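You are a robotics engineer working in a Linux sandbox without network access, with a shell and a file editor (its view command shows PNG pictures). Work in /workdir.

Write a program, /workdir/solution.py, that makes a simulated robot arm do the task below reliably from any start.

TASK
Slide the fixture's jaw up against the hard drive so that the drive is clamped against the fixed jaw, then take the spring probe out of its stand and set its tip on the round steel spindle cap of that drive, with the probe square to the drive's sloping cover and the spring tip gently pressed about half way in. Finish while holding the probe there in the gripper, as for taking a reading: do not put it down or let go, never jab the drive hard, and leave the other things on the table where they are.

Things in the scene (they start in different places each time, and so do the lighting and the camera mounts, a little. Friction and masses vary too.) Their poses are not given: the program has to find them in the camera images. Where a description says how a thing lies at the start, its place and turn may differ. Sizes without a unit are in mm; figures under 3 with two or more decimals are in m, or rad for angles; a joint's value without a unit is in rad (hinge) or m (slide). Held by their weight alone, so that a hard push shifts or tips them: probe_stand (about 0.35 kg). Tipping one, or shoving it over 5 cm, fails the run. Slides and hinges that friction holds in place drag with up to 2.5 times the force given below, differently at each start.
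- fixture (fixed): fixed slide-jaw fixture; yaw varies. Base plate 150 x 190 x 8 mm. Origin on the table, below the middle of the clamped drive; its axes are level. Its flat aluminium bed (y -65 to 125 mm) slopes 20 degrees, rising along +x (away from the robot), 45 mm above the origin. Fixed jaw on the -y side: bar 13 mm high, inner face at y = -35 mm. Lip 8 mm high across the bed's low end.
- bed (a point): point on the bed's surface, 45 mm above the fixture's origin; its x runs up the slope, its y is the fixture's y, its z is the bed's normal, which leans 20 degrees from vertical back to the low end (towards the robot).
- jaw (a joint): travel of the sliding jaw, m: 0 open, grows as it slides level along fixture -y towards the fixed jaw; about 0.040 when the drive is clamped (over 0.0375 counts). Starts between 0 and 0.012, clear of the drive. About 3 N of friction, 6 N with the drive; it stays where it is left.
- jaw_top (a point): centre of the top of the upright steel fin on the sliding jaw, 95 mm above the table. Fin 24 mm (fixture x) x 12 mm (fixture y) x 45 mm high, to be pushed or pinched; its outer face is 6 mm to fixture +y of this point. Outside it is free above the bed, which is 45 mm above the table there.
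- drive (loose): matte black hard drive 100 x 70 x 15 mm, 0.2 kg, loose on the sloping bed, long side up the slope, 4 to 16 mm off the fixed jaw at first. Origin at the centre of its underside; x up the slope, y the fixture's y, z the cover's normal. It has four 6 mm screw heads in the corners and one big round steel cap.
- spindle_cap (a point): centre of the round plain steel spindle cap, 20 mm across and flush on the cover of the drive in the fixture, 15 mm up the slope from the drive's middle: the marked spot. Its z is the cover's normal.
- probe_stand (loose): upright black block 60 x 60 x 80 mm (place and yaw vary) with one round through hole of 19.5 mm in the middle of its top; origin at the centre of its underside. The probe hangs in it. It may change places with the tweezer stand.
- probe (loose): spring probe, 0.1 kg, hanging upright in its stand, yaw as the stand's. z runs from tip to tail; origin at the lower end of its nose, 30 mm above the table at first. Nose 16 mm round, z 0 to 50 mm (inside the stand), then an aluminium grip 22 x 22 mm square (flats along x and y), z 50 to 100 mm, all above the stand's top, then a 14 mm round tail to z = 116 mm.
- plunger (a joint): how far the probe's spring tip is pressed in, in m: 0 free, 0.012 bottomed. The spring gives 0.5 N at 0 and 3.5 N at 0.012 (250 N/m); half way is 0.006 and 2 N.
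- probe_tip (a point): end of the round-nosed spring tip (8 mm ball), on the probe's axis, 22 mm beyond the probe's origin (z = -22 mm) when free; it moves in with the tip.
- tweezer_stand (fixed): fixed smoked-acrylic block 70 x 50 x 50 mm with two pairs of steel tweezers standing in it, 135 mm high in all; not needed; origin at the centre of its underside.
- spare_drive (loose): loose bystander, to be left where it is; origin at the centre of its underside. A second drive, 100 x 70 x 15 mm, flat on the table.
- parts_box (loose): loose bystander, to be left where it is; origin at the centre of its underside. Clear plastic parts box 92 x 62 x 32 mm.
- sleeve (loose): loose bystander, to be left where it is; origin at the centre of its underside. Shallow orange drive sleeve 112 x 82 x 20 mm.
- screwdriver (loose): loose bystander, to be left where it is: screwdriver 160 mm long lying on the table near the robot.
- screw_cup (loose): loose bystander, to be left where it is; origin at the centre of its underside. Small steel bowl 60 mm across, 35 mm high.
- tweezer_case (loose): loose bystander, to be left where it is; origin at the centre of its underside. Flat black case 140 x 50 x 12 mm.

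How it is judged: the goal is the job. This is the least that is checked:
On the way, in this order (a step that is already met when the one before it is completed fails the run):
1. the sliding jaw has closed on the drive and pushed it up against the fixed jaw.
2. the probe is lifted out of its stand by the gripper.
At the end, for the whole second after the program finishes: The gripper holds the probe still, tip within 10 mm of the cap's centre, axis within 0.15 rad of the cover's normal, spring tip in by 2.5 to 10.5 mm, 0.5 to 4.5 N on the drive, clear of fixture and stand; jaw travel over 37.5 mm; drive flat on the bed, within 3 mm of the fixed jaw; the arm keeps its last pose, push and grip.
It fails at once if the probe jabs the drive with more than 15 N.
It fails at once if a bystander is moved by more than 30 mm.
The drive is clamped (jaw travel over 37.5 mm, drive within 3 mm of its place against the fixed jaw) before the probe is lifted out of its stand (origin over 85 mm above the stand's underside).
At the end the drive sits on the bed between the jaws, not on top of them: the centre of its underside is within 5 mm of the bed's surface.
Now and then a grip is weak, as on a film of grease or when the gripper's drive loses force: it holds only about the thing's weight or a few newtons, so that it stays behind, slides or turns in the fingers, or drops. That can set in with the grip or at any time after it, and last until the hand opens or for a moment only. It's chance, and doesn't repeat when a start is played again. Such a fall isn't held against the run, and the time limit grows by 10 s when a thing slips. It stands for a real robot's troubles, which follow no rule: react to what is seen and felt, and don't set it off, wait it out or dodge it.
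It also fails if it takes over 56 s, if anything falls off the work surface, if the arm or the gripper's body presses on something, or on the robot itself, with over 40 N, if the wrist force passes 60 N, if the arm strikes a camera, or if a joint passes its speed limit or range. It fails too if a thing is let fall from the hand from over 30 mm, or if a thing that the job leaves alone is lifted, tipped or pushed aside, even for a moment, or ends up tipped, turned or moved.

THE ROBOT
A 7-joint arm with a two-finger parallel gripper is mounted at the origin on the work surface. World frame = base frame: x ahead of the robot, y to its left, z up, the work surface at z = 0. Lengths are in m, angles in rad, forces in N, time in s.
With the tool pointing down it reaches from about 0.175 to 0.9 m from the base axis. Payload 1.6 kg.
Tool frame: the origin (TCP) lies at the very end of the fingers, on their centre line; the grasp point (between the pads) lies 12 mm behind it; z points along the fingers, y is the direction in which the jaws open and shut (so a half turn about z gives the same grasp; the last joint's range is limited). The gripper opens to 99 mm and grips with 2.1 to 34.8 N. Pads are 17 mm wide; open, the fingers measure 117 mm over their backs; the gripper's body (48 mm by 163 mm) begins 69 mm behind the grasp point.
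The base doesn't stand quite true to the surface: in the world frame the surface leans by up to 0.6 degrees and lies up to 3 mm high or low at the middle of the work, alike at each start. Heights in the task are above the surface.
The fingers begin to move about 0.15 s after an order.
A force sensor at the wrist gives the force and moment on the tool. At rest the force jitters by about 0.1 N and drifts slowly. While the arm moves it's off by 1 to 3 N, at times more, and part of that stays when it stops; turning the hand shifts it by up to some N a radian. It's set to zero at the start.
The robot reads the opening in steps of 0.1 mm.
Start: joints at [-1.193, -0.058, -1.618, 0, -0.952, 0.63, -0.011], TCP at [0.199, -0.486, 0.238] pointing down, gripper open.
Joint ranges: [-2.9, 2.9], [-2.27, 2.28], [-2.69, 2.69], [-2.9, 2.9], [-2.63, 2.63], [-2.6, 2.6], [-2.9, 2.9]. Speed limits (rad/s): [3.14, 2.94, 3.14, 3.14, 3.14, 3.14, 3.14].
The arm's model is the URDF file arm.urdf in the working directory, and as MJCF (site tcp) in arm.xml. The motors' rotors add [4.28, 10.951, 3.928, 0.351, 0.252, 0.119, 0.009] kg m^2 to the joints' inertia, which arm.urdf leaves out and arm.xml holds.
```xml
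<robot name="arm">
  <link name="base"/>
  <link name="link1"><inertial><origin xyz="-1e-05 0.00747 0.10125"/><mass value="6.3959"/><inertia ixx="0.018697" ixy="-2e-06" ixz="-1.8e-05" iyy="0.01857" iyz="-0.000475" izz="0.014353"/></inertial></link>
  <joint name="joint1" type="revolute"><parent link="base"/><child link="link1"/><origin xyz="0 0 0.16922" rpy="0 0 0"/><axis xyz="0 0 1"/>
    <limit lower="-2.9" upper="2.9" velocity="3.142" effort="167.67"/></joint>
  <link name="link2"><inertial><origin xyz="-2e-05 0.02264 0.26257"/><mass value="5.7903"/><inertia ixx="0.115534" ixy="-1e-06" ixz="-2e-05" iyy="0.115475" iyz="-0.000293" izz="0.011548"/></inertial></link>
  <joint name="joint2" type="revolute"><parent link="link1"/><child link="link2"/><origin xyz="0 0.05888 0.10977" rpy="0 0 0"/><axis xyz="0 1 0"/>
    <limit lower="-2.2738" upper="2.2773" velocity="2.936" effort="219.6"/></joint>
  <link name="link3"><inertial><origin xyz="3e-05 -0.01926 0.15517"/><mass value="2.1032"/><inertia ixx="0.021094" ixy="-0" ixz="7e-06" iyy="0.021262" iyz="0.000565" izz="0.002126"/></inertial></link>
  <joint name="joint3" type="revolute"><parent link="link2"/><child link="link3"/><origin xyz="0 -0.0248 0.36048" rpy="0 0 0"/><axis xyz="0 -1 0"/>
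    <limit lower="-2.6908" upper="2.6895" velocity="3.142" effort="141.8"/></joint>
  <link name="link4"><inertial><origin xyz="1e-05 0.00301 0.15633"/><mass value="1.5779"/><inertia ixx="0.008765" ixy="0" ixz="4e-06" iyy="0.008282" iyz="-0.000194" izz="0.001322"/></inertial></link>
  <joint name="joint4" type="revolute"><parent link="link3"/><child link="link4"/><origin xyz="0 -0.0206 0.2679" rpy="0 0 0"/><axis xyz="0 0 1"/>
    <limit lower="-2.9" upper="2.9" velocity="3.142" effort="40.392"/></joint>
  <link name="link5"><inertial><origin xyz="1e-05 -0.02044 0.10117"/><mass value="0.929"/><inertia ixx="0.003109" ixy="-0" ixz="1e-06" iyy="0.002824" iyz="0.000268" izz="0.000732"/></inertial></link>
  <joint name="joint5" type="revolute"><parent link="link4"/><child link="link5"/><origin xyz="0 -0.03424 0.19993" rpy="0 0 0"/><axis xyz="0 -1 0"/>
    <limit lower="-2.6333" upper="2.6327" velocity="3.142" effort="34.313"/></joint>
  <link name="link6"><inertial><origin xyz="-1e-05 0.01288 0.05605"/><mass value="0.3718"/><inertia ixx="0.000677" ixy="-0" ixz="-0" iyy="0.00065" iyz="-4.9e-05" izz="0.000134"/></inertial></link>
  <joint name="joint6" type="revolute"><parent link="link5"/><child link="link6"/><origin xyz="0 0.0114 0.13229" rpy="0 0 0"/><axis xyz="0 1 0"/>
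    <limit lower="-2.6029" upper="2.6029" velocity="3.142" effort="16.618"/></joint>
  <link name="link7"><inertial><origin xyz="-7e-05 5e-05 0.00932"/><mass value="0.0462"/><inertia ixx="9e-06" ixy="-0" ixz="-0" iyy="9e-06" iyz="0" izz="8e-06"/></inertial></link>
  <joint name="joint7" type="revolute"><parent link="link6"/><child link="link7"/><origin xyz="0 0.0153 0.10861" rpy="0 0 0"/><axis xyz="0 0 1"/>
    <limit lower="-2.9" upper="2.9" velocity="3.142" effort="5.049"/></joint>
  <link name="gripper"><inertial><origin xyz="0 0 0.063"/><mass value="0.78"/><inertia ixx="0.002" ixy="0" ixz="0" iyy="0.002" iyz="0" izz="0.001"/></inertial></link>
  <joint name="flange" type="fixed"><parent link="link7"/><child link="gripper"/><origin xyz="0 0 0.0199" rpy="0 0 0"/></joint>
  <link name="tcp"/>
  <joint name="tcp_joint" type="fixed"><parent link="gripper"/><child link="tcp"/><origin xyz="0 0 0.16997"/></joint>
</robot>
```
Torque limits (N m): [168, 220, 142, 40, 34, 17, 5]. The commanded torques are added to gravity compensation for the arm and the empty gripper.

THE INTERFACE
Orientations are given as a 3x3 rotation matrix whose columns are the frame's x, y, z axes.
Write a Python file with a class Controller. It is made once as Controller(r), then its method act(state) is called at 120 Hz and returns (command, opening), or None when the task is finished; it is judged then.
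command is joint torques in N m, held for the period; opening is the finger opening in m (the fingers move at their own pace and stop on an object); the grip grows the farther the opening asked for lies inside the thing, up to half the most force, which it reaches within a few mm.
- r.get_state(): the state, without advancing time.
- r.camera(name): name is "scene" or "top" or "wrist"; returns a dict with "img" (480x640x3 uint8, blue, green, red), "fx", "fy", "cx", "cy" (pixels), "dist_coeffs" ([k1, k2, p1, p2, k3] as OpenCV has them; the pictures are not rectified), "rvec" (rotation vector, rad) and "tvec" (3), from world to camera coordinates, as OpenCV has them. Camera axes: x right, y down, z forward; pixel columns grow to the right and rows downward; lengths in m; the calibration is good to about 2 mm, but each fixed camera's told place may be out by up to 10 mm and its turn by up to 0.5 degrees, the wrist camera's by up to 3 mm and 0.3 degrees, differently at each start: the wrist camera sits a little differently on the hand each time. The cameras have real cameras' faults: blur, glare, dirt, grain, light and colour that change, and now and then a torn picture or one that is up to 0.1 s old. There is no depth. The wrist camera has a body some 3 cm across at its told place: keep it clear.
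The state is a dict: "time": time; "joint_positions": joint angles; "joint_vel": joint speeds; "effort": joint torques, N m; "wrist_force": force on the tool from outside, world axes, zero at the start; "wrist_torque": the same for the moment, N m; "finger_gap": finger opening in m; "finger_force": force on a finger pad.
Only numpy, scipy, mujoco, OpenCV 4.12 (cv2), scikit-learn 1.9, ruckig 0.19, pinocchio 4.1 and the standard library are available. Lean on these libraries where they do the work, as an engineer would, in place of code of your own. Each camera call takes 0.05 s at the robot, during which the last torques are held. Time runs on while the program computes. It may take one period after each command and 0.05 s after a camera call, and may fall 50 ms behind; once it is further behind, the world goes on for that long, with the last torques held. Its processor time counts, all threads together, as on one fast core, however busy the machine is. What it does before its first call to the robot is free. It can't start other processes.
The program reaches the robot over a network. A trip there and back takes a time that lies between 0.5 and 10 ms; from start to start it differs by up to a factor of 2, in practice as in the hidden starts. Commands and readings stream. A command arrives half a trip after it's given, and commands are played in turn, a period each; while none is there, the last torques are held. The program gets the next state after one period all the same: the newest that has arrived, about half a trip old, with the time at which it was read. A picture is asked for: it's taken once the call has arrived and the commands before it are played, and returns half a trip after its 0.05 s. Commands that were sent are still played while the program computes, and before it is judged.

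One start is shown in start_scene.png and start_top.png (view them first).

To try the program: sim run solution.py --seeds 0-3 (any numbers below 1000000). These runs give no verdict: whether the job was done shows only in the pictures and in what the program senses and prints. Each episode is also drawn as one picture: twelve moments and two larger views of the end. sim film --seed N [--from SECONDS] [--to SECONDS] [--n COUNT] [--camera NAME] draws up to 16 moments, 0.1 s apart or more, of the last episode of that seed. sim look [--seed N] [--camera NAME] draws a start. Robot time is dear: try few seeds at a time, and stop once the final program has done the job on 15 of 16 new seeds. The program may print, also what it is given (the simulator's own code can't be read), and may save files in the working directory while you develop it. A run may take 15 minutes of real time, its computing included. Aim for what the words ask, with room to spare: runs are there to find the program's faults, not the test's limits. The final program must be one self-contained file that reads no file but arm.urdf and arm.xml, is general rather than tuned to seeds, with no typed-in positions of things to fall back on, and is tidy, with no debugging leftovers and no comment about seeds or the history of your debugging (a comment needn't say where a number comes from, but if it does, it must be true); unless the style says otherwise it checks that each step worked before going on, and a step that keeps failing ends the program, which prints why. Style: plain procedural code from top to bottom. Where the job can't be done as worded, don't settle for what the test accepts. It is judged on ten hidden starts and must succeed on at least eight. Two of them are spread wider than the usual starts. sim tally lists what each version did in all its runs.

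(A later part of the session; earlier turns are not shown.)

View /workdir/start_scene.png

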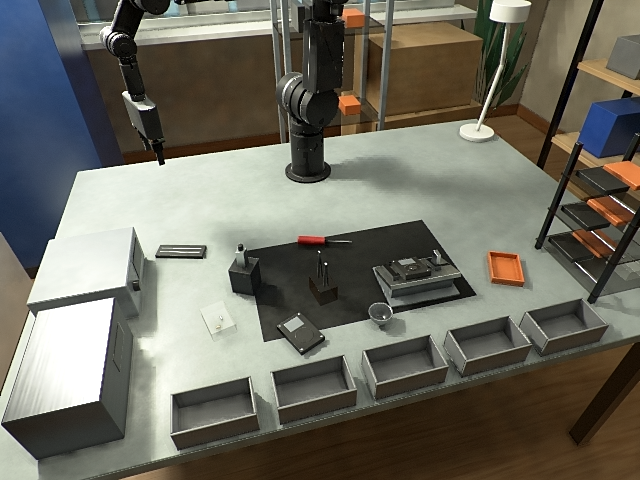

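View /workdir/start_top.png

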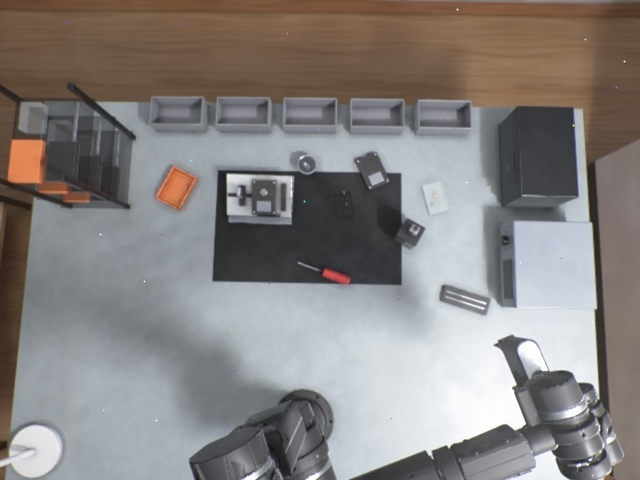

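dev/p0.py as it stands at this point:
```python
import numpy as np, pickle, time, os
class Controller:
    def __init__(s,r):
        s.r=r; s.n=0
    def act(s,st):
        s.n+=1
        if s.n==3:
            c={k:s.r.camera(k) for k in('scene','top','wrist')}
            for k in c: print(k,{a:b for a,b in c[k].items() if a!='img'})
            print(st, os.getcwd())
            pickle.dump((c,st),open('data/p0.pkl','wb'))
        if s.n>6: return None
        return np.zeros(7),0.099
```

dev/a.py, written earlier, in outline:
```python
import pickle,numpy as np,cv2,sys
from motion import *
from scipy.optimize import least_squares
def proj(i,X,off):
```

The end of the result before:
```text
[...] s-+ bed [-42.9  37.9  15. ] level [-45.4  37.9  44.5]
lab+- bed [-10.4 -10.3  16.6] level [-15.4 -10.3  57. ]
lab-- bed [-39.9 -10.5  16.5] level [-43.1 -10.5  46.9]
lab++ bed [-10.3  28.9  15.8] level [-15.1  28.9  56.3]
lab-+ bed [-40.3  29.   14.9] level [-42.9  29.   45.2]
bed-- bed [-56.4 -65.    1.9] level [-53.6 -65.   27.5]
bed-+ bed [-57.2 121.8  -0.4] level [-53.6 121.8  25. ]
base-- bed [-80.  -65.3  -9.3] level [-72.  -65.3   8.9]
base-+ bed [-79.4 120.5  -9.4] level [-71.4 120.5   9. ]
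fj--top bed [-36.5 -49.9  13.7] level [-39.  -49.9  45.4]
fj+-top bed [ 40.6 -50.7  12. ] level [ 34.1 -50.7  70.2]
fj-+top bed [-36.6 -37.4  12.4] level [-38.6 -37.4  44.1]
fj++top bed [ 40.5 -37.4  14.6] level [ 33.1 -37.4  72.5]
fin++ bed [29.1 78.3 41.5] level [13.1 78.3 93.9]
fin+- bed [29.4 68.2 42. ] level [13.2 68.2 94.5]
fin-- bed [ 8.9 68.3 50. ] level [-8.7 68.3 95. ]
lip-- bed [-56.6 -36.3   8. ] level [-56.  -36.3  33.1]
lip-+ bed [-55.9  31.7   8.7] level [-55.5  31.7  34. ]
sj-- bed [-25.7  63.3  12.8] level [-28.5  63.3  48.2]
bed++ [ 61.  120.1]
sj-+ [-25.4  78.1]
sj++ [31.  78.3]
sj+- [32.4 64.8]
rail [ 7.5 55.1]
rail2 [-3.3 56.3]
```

```bash
cd /workdir; cat > dev/p0.py <<'E'
import numpy as np, pickle, zlib
class Controller:
    def __init__(s,r): s.r=r
    def act(s,st):
        c={k:s.r.camera(k) for k in('scene','top')}
        n='%08x'%zlib.crc32(c['top']['img'].tobytes());print(n)
        pickle.dump(c,open('data/fix_%s.pkl'%n,'wb'))
        return None
E
sim run dev/p0.py --seeds 0-23 | grep -v -e peaks -e drawn -e printed | paste - - 
```

```text
seed 0: ran (1.4 s)	    371fd092
seed 1: ran (1.4 s)	    3c360faa
seed 2: ran (1.4 s)	    ae136e4c
seed 3: ran (1.4 s)	    75bf0743
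seed 4: ran (1.4 s)	    c67d3724
seed 5: ran (1.4 s)	    ac7c3e6c
seed 6: ran (1.4 s)	    45ee8221
seed 7: ran (1.4 s)	    1ac28d50
seed 8: ran (1.4 s)	    ae25e110
seed 9: ran (1.4 s)	    3fc3953d
seed 10: ran (1.4 s)	    0c9ef277
seed 11: ran (1.4 s)	    e6756d92
seed 12: ran (1.4 s)	    76a0c144
seed 13: ran (1.4 s)	    449fe9e5
seed 14: ran (1.4 s)	    3927ae67
seed 15: ran (1.4 s)	    2c667a86
seed 16: ran (1.4 s)	    fea8e5e4
seed 17: ran (1.4 s)	    6577a50b
seed 18: ran (1.4 s)	    7bf46f0d
seed 19: ran (1.4 s)	    85816e87
seed 20: ran (1.4 s)	    bbd69b0b
seed 21: ran (1.4 s)	    736e802c
seed 22: ran (1.4 s)	    a616a22d
seed 23: ran (1.4 s)	    604986fb
24 run
```

```bash
cd /workdir; cat > dev/a.py <<'E'
import pickle,numpy as np,cv2,glob,os
fs=sorted(glob.glob('data/fix_*'),key=os.path.getmtime)
I=[pickle.load(open(f,'rb'))['top']['img'][125:345,150:510] for f in fs]
I=[cv2.resize(i,None,fx=4/3,fy=4/3,interpolation=cv2.INTER_CUBIC) for i in I]
cv2.imwrite('m.png',np.vstack([np.hstack(I[i:i+4]) for i in range(0,24,4)]))
E
python3 dev/a.py
```

View /workdir/m.png

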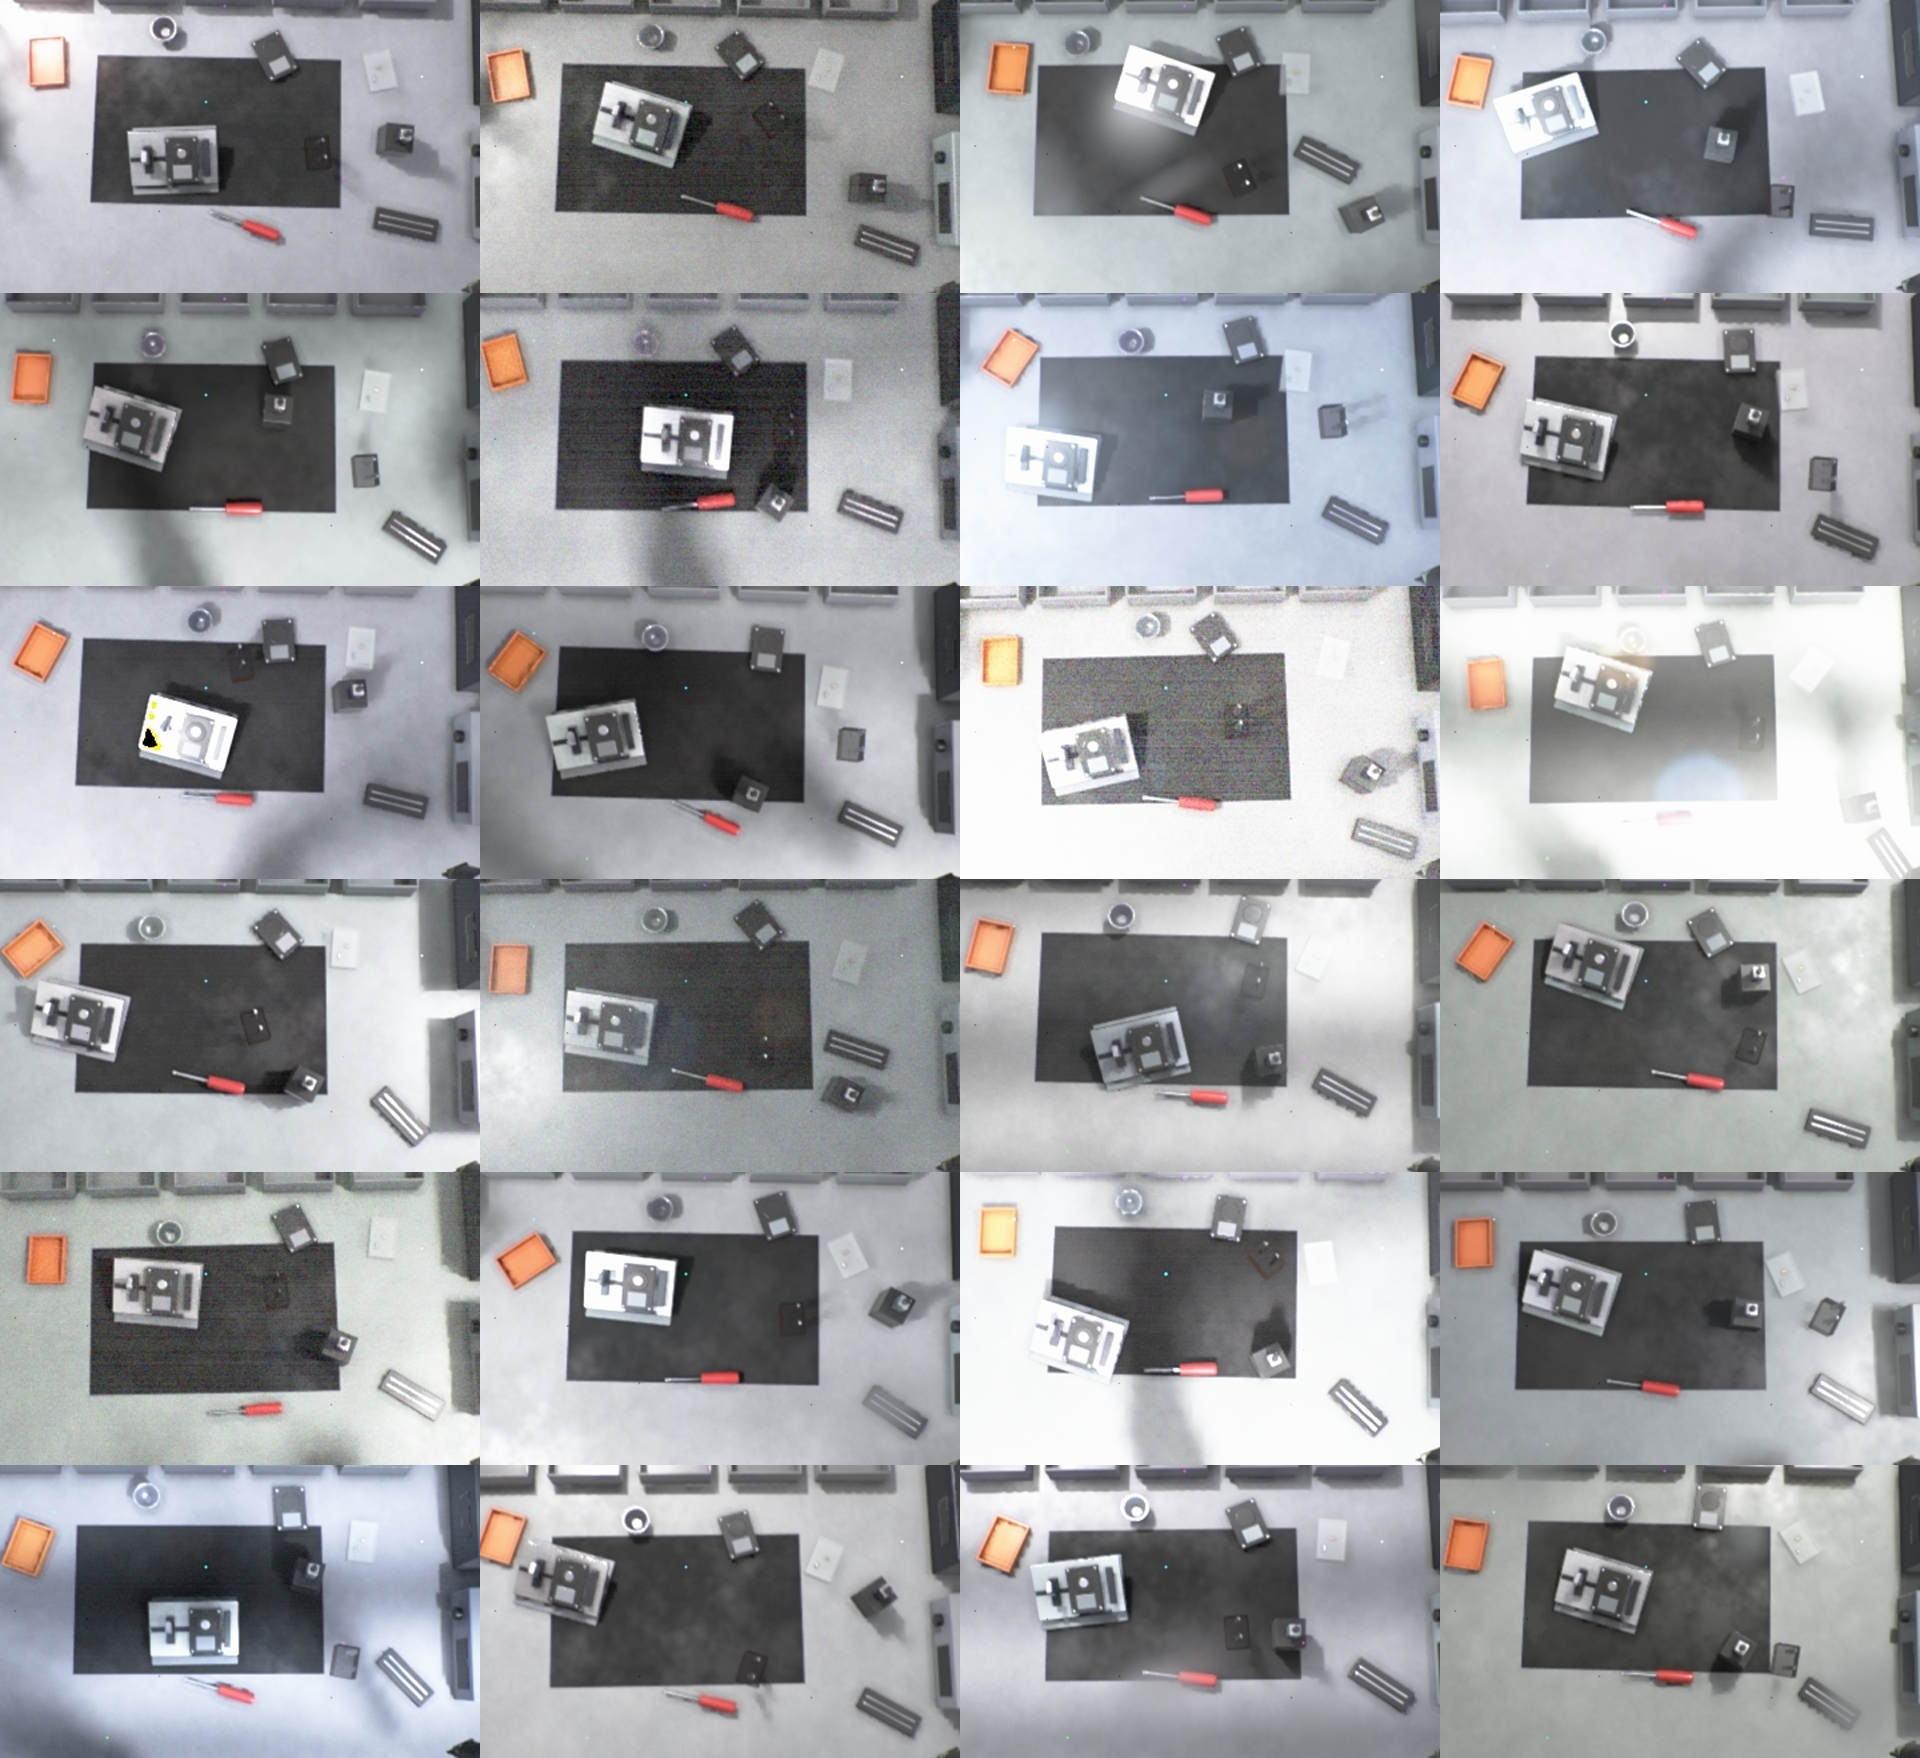

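```bash
cd /workdir; cat > dev/vision.py <<'E'
from types import SimpleNamespace
import cv2, numpy as np
from scipy.optimize import least_squares
from scipy.spatial.transform import Rotation
def rot(v): return cv2.Rodrigues(np.asarray(v,float))[0]
def rotvec(R): return Rotation.from_matrix(R).as_rotvec()
#BEGIN
def frame(p=(0, 0, 0), turn=(0, 0, 0)):
    """4x4 pose from a position and a rotation vector."""
    T = np.eye(4)
    T[:3, :3], T[:3, 3] = rot(turn), p
    return T


def apply(T, points):
    return np.asarray(points) @ T[:3, :3].T + T[:3, 3]


# ---------------------------------------------------------------- edge models
# A model is an array of edge samples, one per row: point (3), tangent (3), shade.
# Outlines run anticlockwise seen from +z. Shade: +1 brighter inside, -1 darker, 0 unknown.

def line(a, b, shade, step=4):
    """Samples along a straight edge; the ends are in mm."""
    a, b = np.array(a, float), np.array(b, float)
    length = np.linalg.norm(b - a)
    n = max(2, round(length / step))
    points = a + (np.arange(n)[:, None] + 0.5) / n * (b - a)
    return np.c_[points / 1000, np.tile((b - a) / length, (n, 1)), np.full(n, shade)]


def rectangle(x0, x1, y0, y1, z, shade, step=4):
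    c = [(x0, y0, z), (x1, y0, z), (x1, y1, z), (x0, y1, z)]
    return np.vstack([line(c[i], c[(i + 1) % 4], shade, step) for i in range(4)])


def circle(x, y, z, radius, shade, n):
    a = np.arange(n) * 2 * np.pi / n
    points = np.c_[x + radius * np.cos(a), y + radius * np.sin(a), np.full(n, z)]
    return np.c_[points / 1000, -np.sin(a), np.cos(a), np.zeros(n), np.full(n, shade)]


def placed(T, edges):
    return np.c_[apply(T, edges[:, :3]), edges[:, 3:6] @ T[:3, :3].T, edges[:, 6]]


BED = frame((0, 0, 0.045), (0, -np.radians(20), 0))
CAP = frame((0.015, 0, 0.015))
FIXTURE_EDGES = np.vstack([
    placed(BED, rectangle(-60, 60, -65, 125, 0, 0, 8)),
    placed(BED, rectangle(-40, 40, -50, -36, 13, -1, 5)),
    line((-75, 125, 8), (-75, -65, 8), 0, 10)])
JAW_EDGES = np.vstack([
    placed(BED, rectangle(-30, 30, 75, 91, 13, 0)),
    rectangle(-12, 12, 80, 92, 95, 0, 2)])
DRIVE_EDGES = np.vstack([
    rectangle(-50, 50, -35, 35, 15, -1, 7),
    rectangle(-41, -11, -20, 20, 15.5, 1, 5),
    circle(15, 0, 15, 10, 1, 24),
    *[circle(x, y, 15, 3, 1, 6) for x in (-44, 44) for y in (-29, 29)]])
STAND_EDGES = rectangle(-30, 30, -30, 30, 80, 0, 5)
PROBE_TOP_EDGES = np.vstack([rectangle(-11, 11, -11, 11, 130, 1, 2.5), circle(0, 0, 146, 7, -1, 16)])


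def fixture_model(x):
    """x: position (3), rotation vector (3), drive's x, y and yaw on the bed, jaw travel."""
    drive = BED @ frame((x[6], x[7], 0), (0, 0, x[8]))
    parts = [FIXTURE_EDGES, placed(drive, DRIVE_EDGES), placed(frame((0, -x[9], 0)), JAW_EDGES)]
    return placed(frame(x[:3], x[3:6]), np.vstack(parts))


def stand_model(x):
    """x: position (3), rotation vector (3), the probe's x, y and yaw in the stand."""
    probe = frame((x[6], x[7], 0), (0, 0, x[8]))
    return placed(frame(x[:3], x[3:6]), np.vstack([STAND_EDGES, placed(probe, PROBE_TOP_EDGES)]))


# ---------------------------------------------------------------- vision

def make_view(shot):
    """An undistorted grey picture with its camera matrix and world-to-camera pose."""
    K = np.array([[shot["fx"], 0, shot["cx"]], [0, shot["fy"], shot["cy"]], [0, 0, 1]])
    grey = cv2.cvtColor(shot["img"], cv2.COLOR_BGR2GRAY).astype(np.float32)
    maps = cv2.initUndistortRectifyMap(K, np.asarray(shot["dist_coeffs"]), None, K, grey.shape[::-1], cv2.CV_32FC1)
    grey = cv2.remap(grey, *maps, cv2.INTER_LINEAR, borderMode=cv2.BORDER_REPLICATE)
    grey = cv2.GaussianBlur(grey, (0, 0), 0.7)
    slope = np.hypot(*np.gradient(grey))[::3, ::3]
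    grain = np.median(slope[slope > 0.02]) if (slope > 0.02).any() else 1.0
    return SimpleNamespace(grey=grey, K=K, T=frame(shot["tvec"], shot["rvec"]), faint=2 * grain + 0.5)


def project(view, points, mount=np.eye(4)):
    h = apply(mount @ view.T, points) @ view.K.T
    return h[:, :2] / h[:, 2:]


def search(view, edges, centre, reach, step, yaws, mount=np.eye(4)):
    """Edge agreement of a model for each yaw and table position: an array [yaw, y, x]."""
    n = [int(round(2 * r / step)) + 1 for r in reach]
    pad = int(np.hypot(edges[:, 0], edges[:, 1]).max() / step) + 2
    corner = np.array(centre) - reach - pad * step
    P = view.K @ (mount @ view.T)[:3]
    cell = step * view.K[0, 0] / (P @ [*centre, edges[:, 2].mean(), 1])[2]
    grey = cv2.GaussianBlur(view.grey, (0, 0), 0.5 * cell) if cell > 1.5 else view.grey
    heights = np.round(edges[:, 2] / (2 * step)) * 2 * step
    score = np.zeros((len(yaws), n[1], n[0]), np.float32)
    for z in np.unique(heights):
        level = edges[heights == z]
        H = P @ [[step, 0, corner[0]], [0, step, corner[1]], [0, 0, level[:, 2].mean()], [0, 0, 1]]
        flat = cv2.warpPerspective(grey, H, (n[0] + 2 * pad, n[1] + 2 * pad),
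                                   flags=cv2.INTER_LINEAR | cv2.WARP_INVERSE_MAP, borderMode=cv2.BORDER_REPLICATE)
        gy, gx = np.gradient(flat)
        norm = np.sqrt(gx * gx + gy * gy + np.float32(view.faint ** 2))
        gx, gy = gx / norm, gy / norm
        cos2, sin2 = gx * gx - gy * gy, 2 * gx * gy
        for total, yaw in zip(score, yaws):
            for x, y, _, tx, ty, _, shade in placed(frame(turn=(0, 0, yaw)), level).tolist():
                i, j = pad + round(y / step), pad + round(x / step)
                cut = np.s_[i:i + n[1], j:j + n[0]]
                if shade:
                    total += cv2.addWeighted(gx[cut], -shade * ty, gy[cut], shade * tx, 0)
                else:
                    total += cv2.addWeighted(cos2[cut], ty * ty - tx * tx, sin2[cut], -2 * tx * ty, 0)
    return score / len(edges)


def peaks(score, centre, reach, step, yaws, count=1):
    """The best separate maxima of a search, as (x, y, yaw, score)."""
    best, found = score.max(axis=0), []
    for _ in range(count):
        i, j = np.unravel_index(best.argmax(), best.shape)
        x, y = np.array(centre) - reach + step * np.array([j, i])
        found.append((x, y, yaws[score[:, i, j].argmax()], float(best[i, j])))
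        cv2.circle(best, (int(j), int(i)), int(0.05 / step), -1, -1)
    return found


def match_edges(view, edges, span, mount):
    """Looks up to `span` pixels across each sample for its edge in the picture.

    Returns the edge pixels, the edge normals, their distances and weights (0 where there is no edge)."""
    at = project(view, edges[:, :3], mount)
    along = project(view, edges[:, :3] + 1e-4 * edges[:, 3:6], mount) - at
    inward = np.c_[along[:, 1], -along[:, 0]] / np.linalg.norm(along, axis=1, keepdims=True)
    offsets = np.arange(-span - 1, span + 1.01, 0.5)
    grid = (at[:, None] + offsets[:, None] * inward[:, None]).astype(np.float32)
    profile = cv2.remap(view.grey, grid, None, cv2.INTER_LINEAR, borderValue=np.nan)
    slope = np.nan_to_num(profile[:, 2:] - profile[:, :-2])
    slope = np.where(edges[:, 6:] == 0, abs(slope), slope * edges[:, 6:])
    left, mid, right = slope[:, :-2], slope[:, 1:-1], slope[:, 2:]
    offsets = offsets[2:-2]
    merit = np.where((mid >= left) & (mid > right) & (mid > view.faint), mid, 0) ** 0.5
    merit *= np.exp(-(offsets / span) ** 2)
    pick = np.arange(len(at)), merit.argmax(axis=1)
    bend = np.minimum(left[pick] - 2 * mid[pick] + right[pick], -1e-6)
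    distance = offsets[pick[1]] + np.clip(0.25 * (left[pick] - right[pick]) / bend, -0.25, 0.25)
    weight = np.where(merit[pick] > 0, mid[pick] / (abs(mid[pick]) + view.faint), 0)
    return at + distance[:, None] * inward, inward, distance, weight


def support(view, edges, mount):
    """Share of a model's samples that lie on an edge in the picture."""
    _, _, distance, weight = match_edges(view, edges, 3, mount)
    return np.mean((weight > 0) & (abs(distance) < 1.5))


def fit(model, views, start, spread, mount, spans=(6, 4, 3, 2)):
    """Least-squares fit of a model's parameters, held near `start` by `spread`, to the edges in the views."""
    x = np.array(start, float)
    for span in spans:
        matches = [match_edges(v, model(x), span, mount(x)) for v in views]

        def residuals(y):
            points, T = model(y)[:, :3], mount(y)
            miss = np.concatenate([w * np.sum((project(v, points, T) - pixel) * normal, axis=1)
                                   for v, (pixel, normal, _, w) in zip(views, matches)])
            scale = span / 3
            return np.r_[np.sign(miss) * scale * np.sqrt(np.log1p((miss / scale) ** 2)), 3 * (y - start) / spread]

        x = least_squares(residuals, x, x_scale=spread, max_nfev=4).x
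    return x
#END
def draw(view,edges,mount=np.eye(4),s=2,box=None):
    im=cv2.cvtColor(cv2.resize(np.clip(view.grey,0,255).astype(np.uint8),None,fx=s,fy=s,interpolation=cv2.INTER_CUBIC),cv2.COLOR_GRAY2BGR)
    uv=project(view,edges[:,:3],mount)
    _,_,d,w=match_edges(view,edges,3,mount)
    for p,ok in zip(uv,(w>0)&(abs(d)<1.5)):
        cv2.circle(im,tuple(np.round((p+.5)*s-.5).astype(int).tolist()),1,(0,200,0) if ok else (0,0,255),-1)
    if box:
        c=((uv.min(0)+uv.max(0))/2*s).astype(int);im=cv2.getRectSubPix(im,box,(float(c[0]),float(c[1])))
    return im
E
cat > dev/a.py <<'E'
import pickle,numpy as np,cv2,glob,os,sys,time
sys.path.insert(0,'dev')
from vision import *
cv2.setNumThreads(1)
fs=sorted(glob.glob('data/fix_*'),key=os.path.getmtime)
C=(.52,-.05);RE=np.array((.3,.54));out=[]
for f in fs:
    c=pickle.load(open(f,'rb'));V=[make_view(c[k]) for k in('top','scene')]
    t=time.process_time()
    yaws=np.radians(np.arange(-48,49,8))
    E=fixture_model([0]*7+[.01,0,.006])[::2]
    S=[search(v,E,C,RE,.004,yaws) for v in V]
    pf=[peaks(s,C,RE,.004,yaws,2) for s in S]
    t1=time.process_time()-t
    y2=np.radians(np.arange(0,90,11.25));E2=stand_model([0]*9)
    S=[search(v,E2,C,RE,.002,y2) for v in V]
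    ps=[peaks(s,C,RE,.002,y2,2) for s in S]
    t2=time.process_time()-t-t1
    k=cv2.getStructuringElement(cv2.MORPH_ELLIPSE,(25,25))
    J=S[0]+np.array([cv2.dilate(s,k) for s in S[1]]);pj=peaks(J,C,RE,.002,y2,2)
    fm=lambda p:'(%.3f %.3f %4.0f) %.2f/%.2f'%(p[0][0],p[0][1],np.degrees(p[0][2]),p[0][3],p[1][3])
    print(*map(fm,pf),'|',*map(fm,ps),fm(pj),'%.2f %.2f'%(t1,t2))
    p=pf[0][0];q=pj[0]
    e=np.vstack([placed(frame((p[0],p[1],0),(0,0,p[2])),E),placed(frame((q[0],q[1],0),(0,0,q[2])),E2)])
    out.append(cv2.resize(draw(V[0],e)[250:690,300:1020],(480,293),interpolation=cv2.INTER_AREA))
cv2.imwrite('m.png',np.vstack([np.hstack(out[i:i+4]) for i in range(0,24,4)]))
E
python3 dev/a.py
```

```text
(0.488 0.054    0) 0.56/0.25 (0.500 0.058    0) 0.28/0.25 | (0.542 -0.398    0) 0.72/0.47 (0.588 -0.388    0) 0.45/0.40 (0.542 -0.398    0) 0.99/0.62 0.09 0.11
(0.592 0.066  -16) 0.53/0.21 (0.588 0.070  -16) 0.36/0.25 | (0.458 -0.404    0) 0.59/0.38 (0.770 0.090   68) 0.50/0.48 (0.458 -0.404    0) 1.07/0.69 0.09 0.10
(0.660 -0.038  -24) 0.60/0.28 (0.640 -0.030  -24) 0.40/0.22 | (0.394 -0.422   22) 0.67/0.38 (0.688 -0.042   68) 0.41/0.38 (0.394 -0.422   22) 1.02/0.78 0.09 0.10
(0.624 0.202   16) 0.62/0.24 (0.636 0.190   16) 0.30/0.25 | (0.536 -0.152   79) 0.71/0.41 (0.556 -0.168   79) 0.56/0.47 (0.536 -0.152   79) 1.25/0.70 0.09 0.11
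(0.560 0.154  -16) 0.61/0.25 (0.556 0.158  -16) 0.31/0.29 | (0.600 -0.142    0) 0.74/0.39 (0.600 -0.144    0) 0.56/0.44 (0.600 -0.142    0) 1.30/0.64 0.09 0.10
(0.540 -0.046   -8) 0.56/0.22 (0.548 -0.042    0) 0.34/0.25 | (0.408 -0.202   56) 0.74/0.43 (0.792 0.352   22) 0.39/0.37 (0.408 -0.202   56) 1.01/0.67 0.09 0.11
(0.480 0.210   -8) 0.53/0.26 (0.484 0.206   -8) 0.28/0.20 | (0.598 -0.118    0) 0.71/0.43 (0.598 0.112   34) 0.36/0.34 (0.598 -0.118    0) 1.04/0.62 0.09 0.11
(0.528 0.154   -8) 0.46/0.27 (0.612 0.186   -8) 0.25/0.24 | (0.576 -0.208   68) 0.76/0.44 (0.586 -0.204   79) 0.48/0.44 (0.576 -0.208   68) 1.21/0.75 0.09 0.10
(0.504 0.002  -16) 0.64/0.25 (0.512 0.010  -16) 0.41/0.26 | (0.600 -0.324    0) 0.69/0.41 (0.640 0.058   79) 0.49/0.42 (0.600 -0.324    0) 1.01/0.66 0.09 0.11
(0.528 0.146    8) 0.57/0.22 (0.544 0.138    8) 0.27/0.22 | (0.406 -0.158   68) 0.85/0.41 (0.816 -0.204    0) 0.49/0.43 (0.406 -0.158   68) 1.16/0.65 0.09 0.11
(0.516 0.138    8) 0.48/0.23 (0.364 -0.482   -8) 0.25/0.25 | (0.450 -0.424   56) 0.49/0.38 (0.562 0.098   22) 0.50/0.42 (0.450 -0.424   56) 0.76/0.73 0.09 0.11
(0.628 0.082  -16) 0.53/0.21 (0.628 0.078  -24) 0.31/0.28 | (0.366 -0.448   11) 0.50/0.37 (0.772 -0.036   68) 0.44/0.42 (0.366 -0.448   11) 0.92/0.57 0.09 0.11
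(0.544 0.250  -16) 0.61/0.29 (0.564 0.234  -24) 0.32/0.23 | (0.412 -0.212   56) 0.76/0.37 (0.734 0.188   79) 0.42/0.41 (0.412 -0.212   56) 1.06/0.70 0.09 0.11
(0.540 0.150   -8) 0.55/0.25 (0.536 0.142   -8) 0.33/0.27 | (0.386 -0.328   56) 0.65/0.35 (0.658 0.182   79) 0.44/0.43 (0.386 -0.328   56) 0.89/0.70 0.10 0.11
(0.472 0.026   16) 0.55/0.24 (0.472 0.018    8) 0.25/0.22 | (0.444 -0.224   11) 0.66/0.46 (0.506 -0.424   68) 0.36/0.35 (0.444 -0.224   11) 0.94/0.66 0.10 0.11
(0.656 0.114  -16) 0.61/0.25 (0.656 0.114  -24) 0.28/0.26 | (0.628 -0.214    0) 0.81/0.47 (0.648 -0.218    0) 0.45/0.42 (0.628 -0.214    0) 1.26/0.68 0.10 0.11
(0.608 0.086   -8) 0.62/0.22 (0.628 0.098   -8) 0.28/0.27 | (0.476 -0.278   68) 0.76/0.39 (0.794 0.064    0) 0.39/0.38 (0.478 -0.278   68) 0.97/0.61 0.09 0.11
(0.584 0.114   -8) 0.59/0.24 (0.596 0.110   -8) 0.30/0.24 | (0.550 -0.418   56) 0.70/0.43 (0.714 0.168    0) 0.46/0.45 (0.550 -0.418   56) 1.00/0.65 0.09 0.11
(0.460 0.182  -16) 0.56/0.23 (0.552 0.150  -16) 0.26/0.25 | (0.430 -0.208   34) 0.69/0.42 (0.616 0.214   68) 0.47/0.43 (0.430 -0.208   34) 1.06/0.59 0.10 0.11
(0.608 0.138  -16) 0.65/0.24 (0.596 0.134  -16) 0.30/0.25 | (0.560 -0.220   79) 0.74/0.40 (0.548 -0.230   79) 0.47/0.44 (0.560 -0.220   79) 1.22/0.70 0.09 0.11
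(0.484 -0.030    0) 0.54/0.24 (0.496 -0.026    0) 0.30/0.24 | (0.602 -0.244   79) 0.68/0.45 (0.622 -0.242   79) 0.48/0.42 (0.602 -0.244   79) 1.15/0.65 0.09 0.11
(0.624 0.230  -16) 0.58/0.24 (0.608 0.222  -16) 0.31/0.22 | (0.580 -0.422   34) 0.57/0.43 (0.640 -0.420   34) 0.40/0.39 (0.580 -0.422   34) 0.88/0.58 0.09 0.11
(0.592 0.170    8) 0.61/0.26 (0.796 -0.050    0) 0.23/0.23 | (0.480 -0.252    0) 0.67/0.47 (0.478 -0.244    0) 0.48/0.45 (0.480 -0.252    0) 1.15/0.72 0.09 0.11
(0.564 0.062  -16) 0.64/0.25 (0.556 0.074  -16) 0.42/0.24 | (0.438 -0.206   56) 0.75/0.45 (0.716 -0.036   68) 0.43/0.41 (0.438 -0.206   56) 1.15/0.65 0.10 0.11
```

View /workdir/m.png

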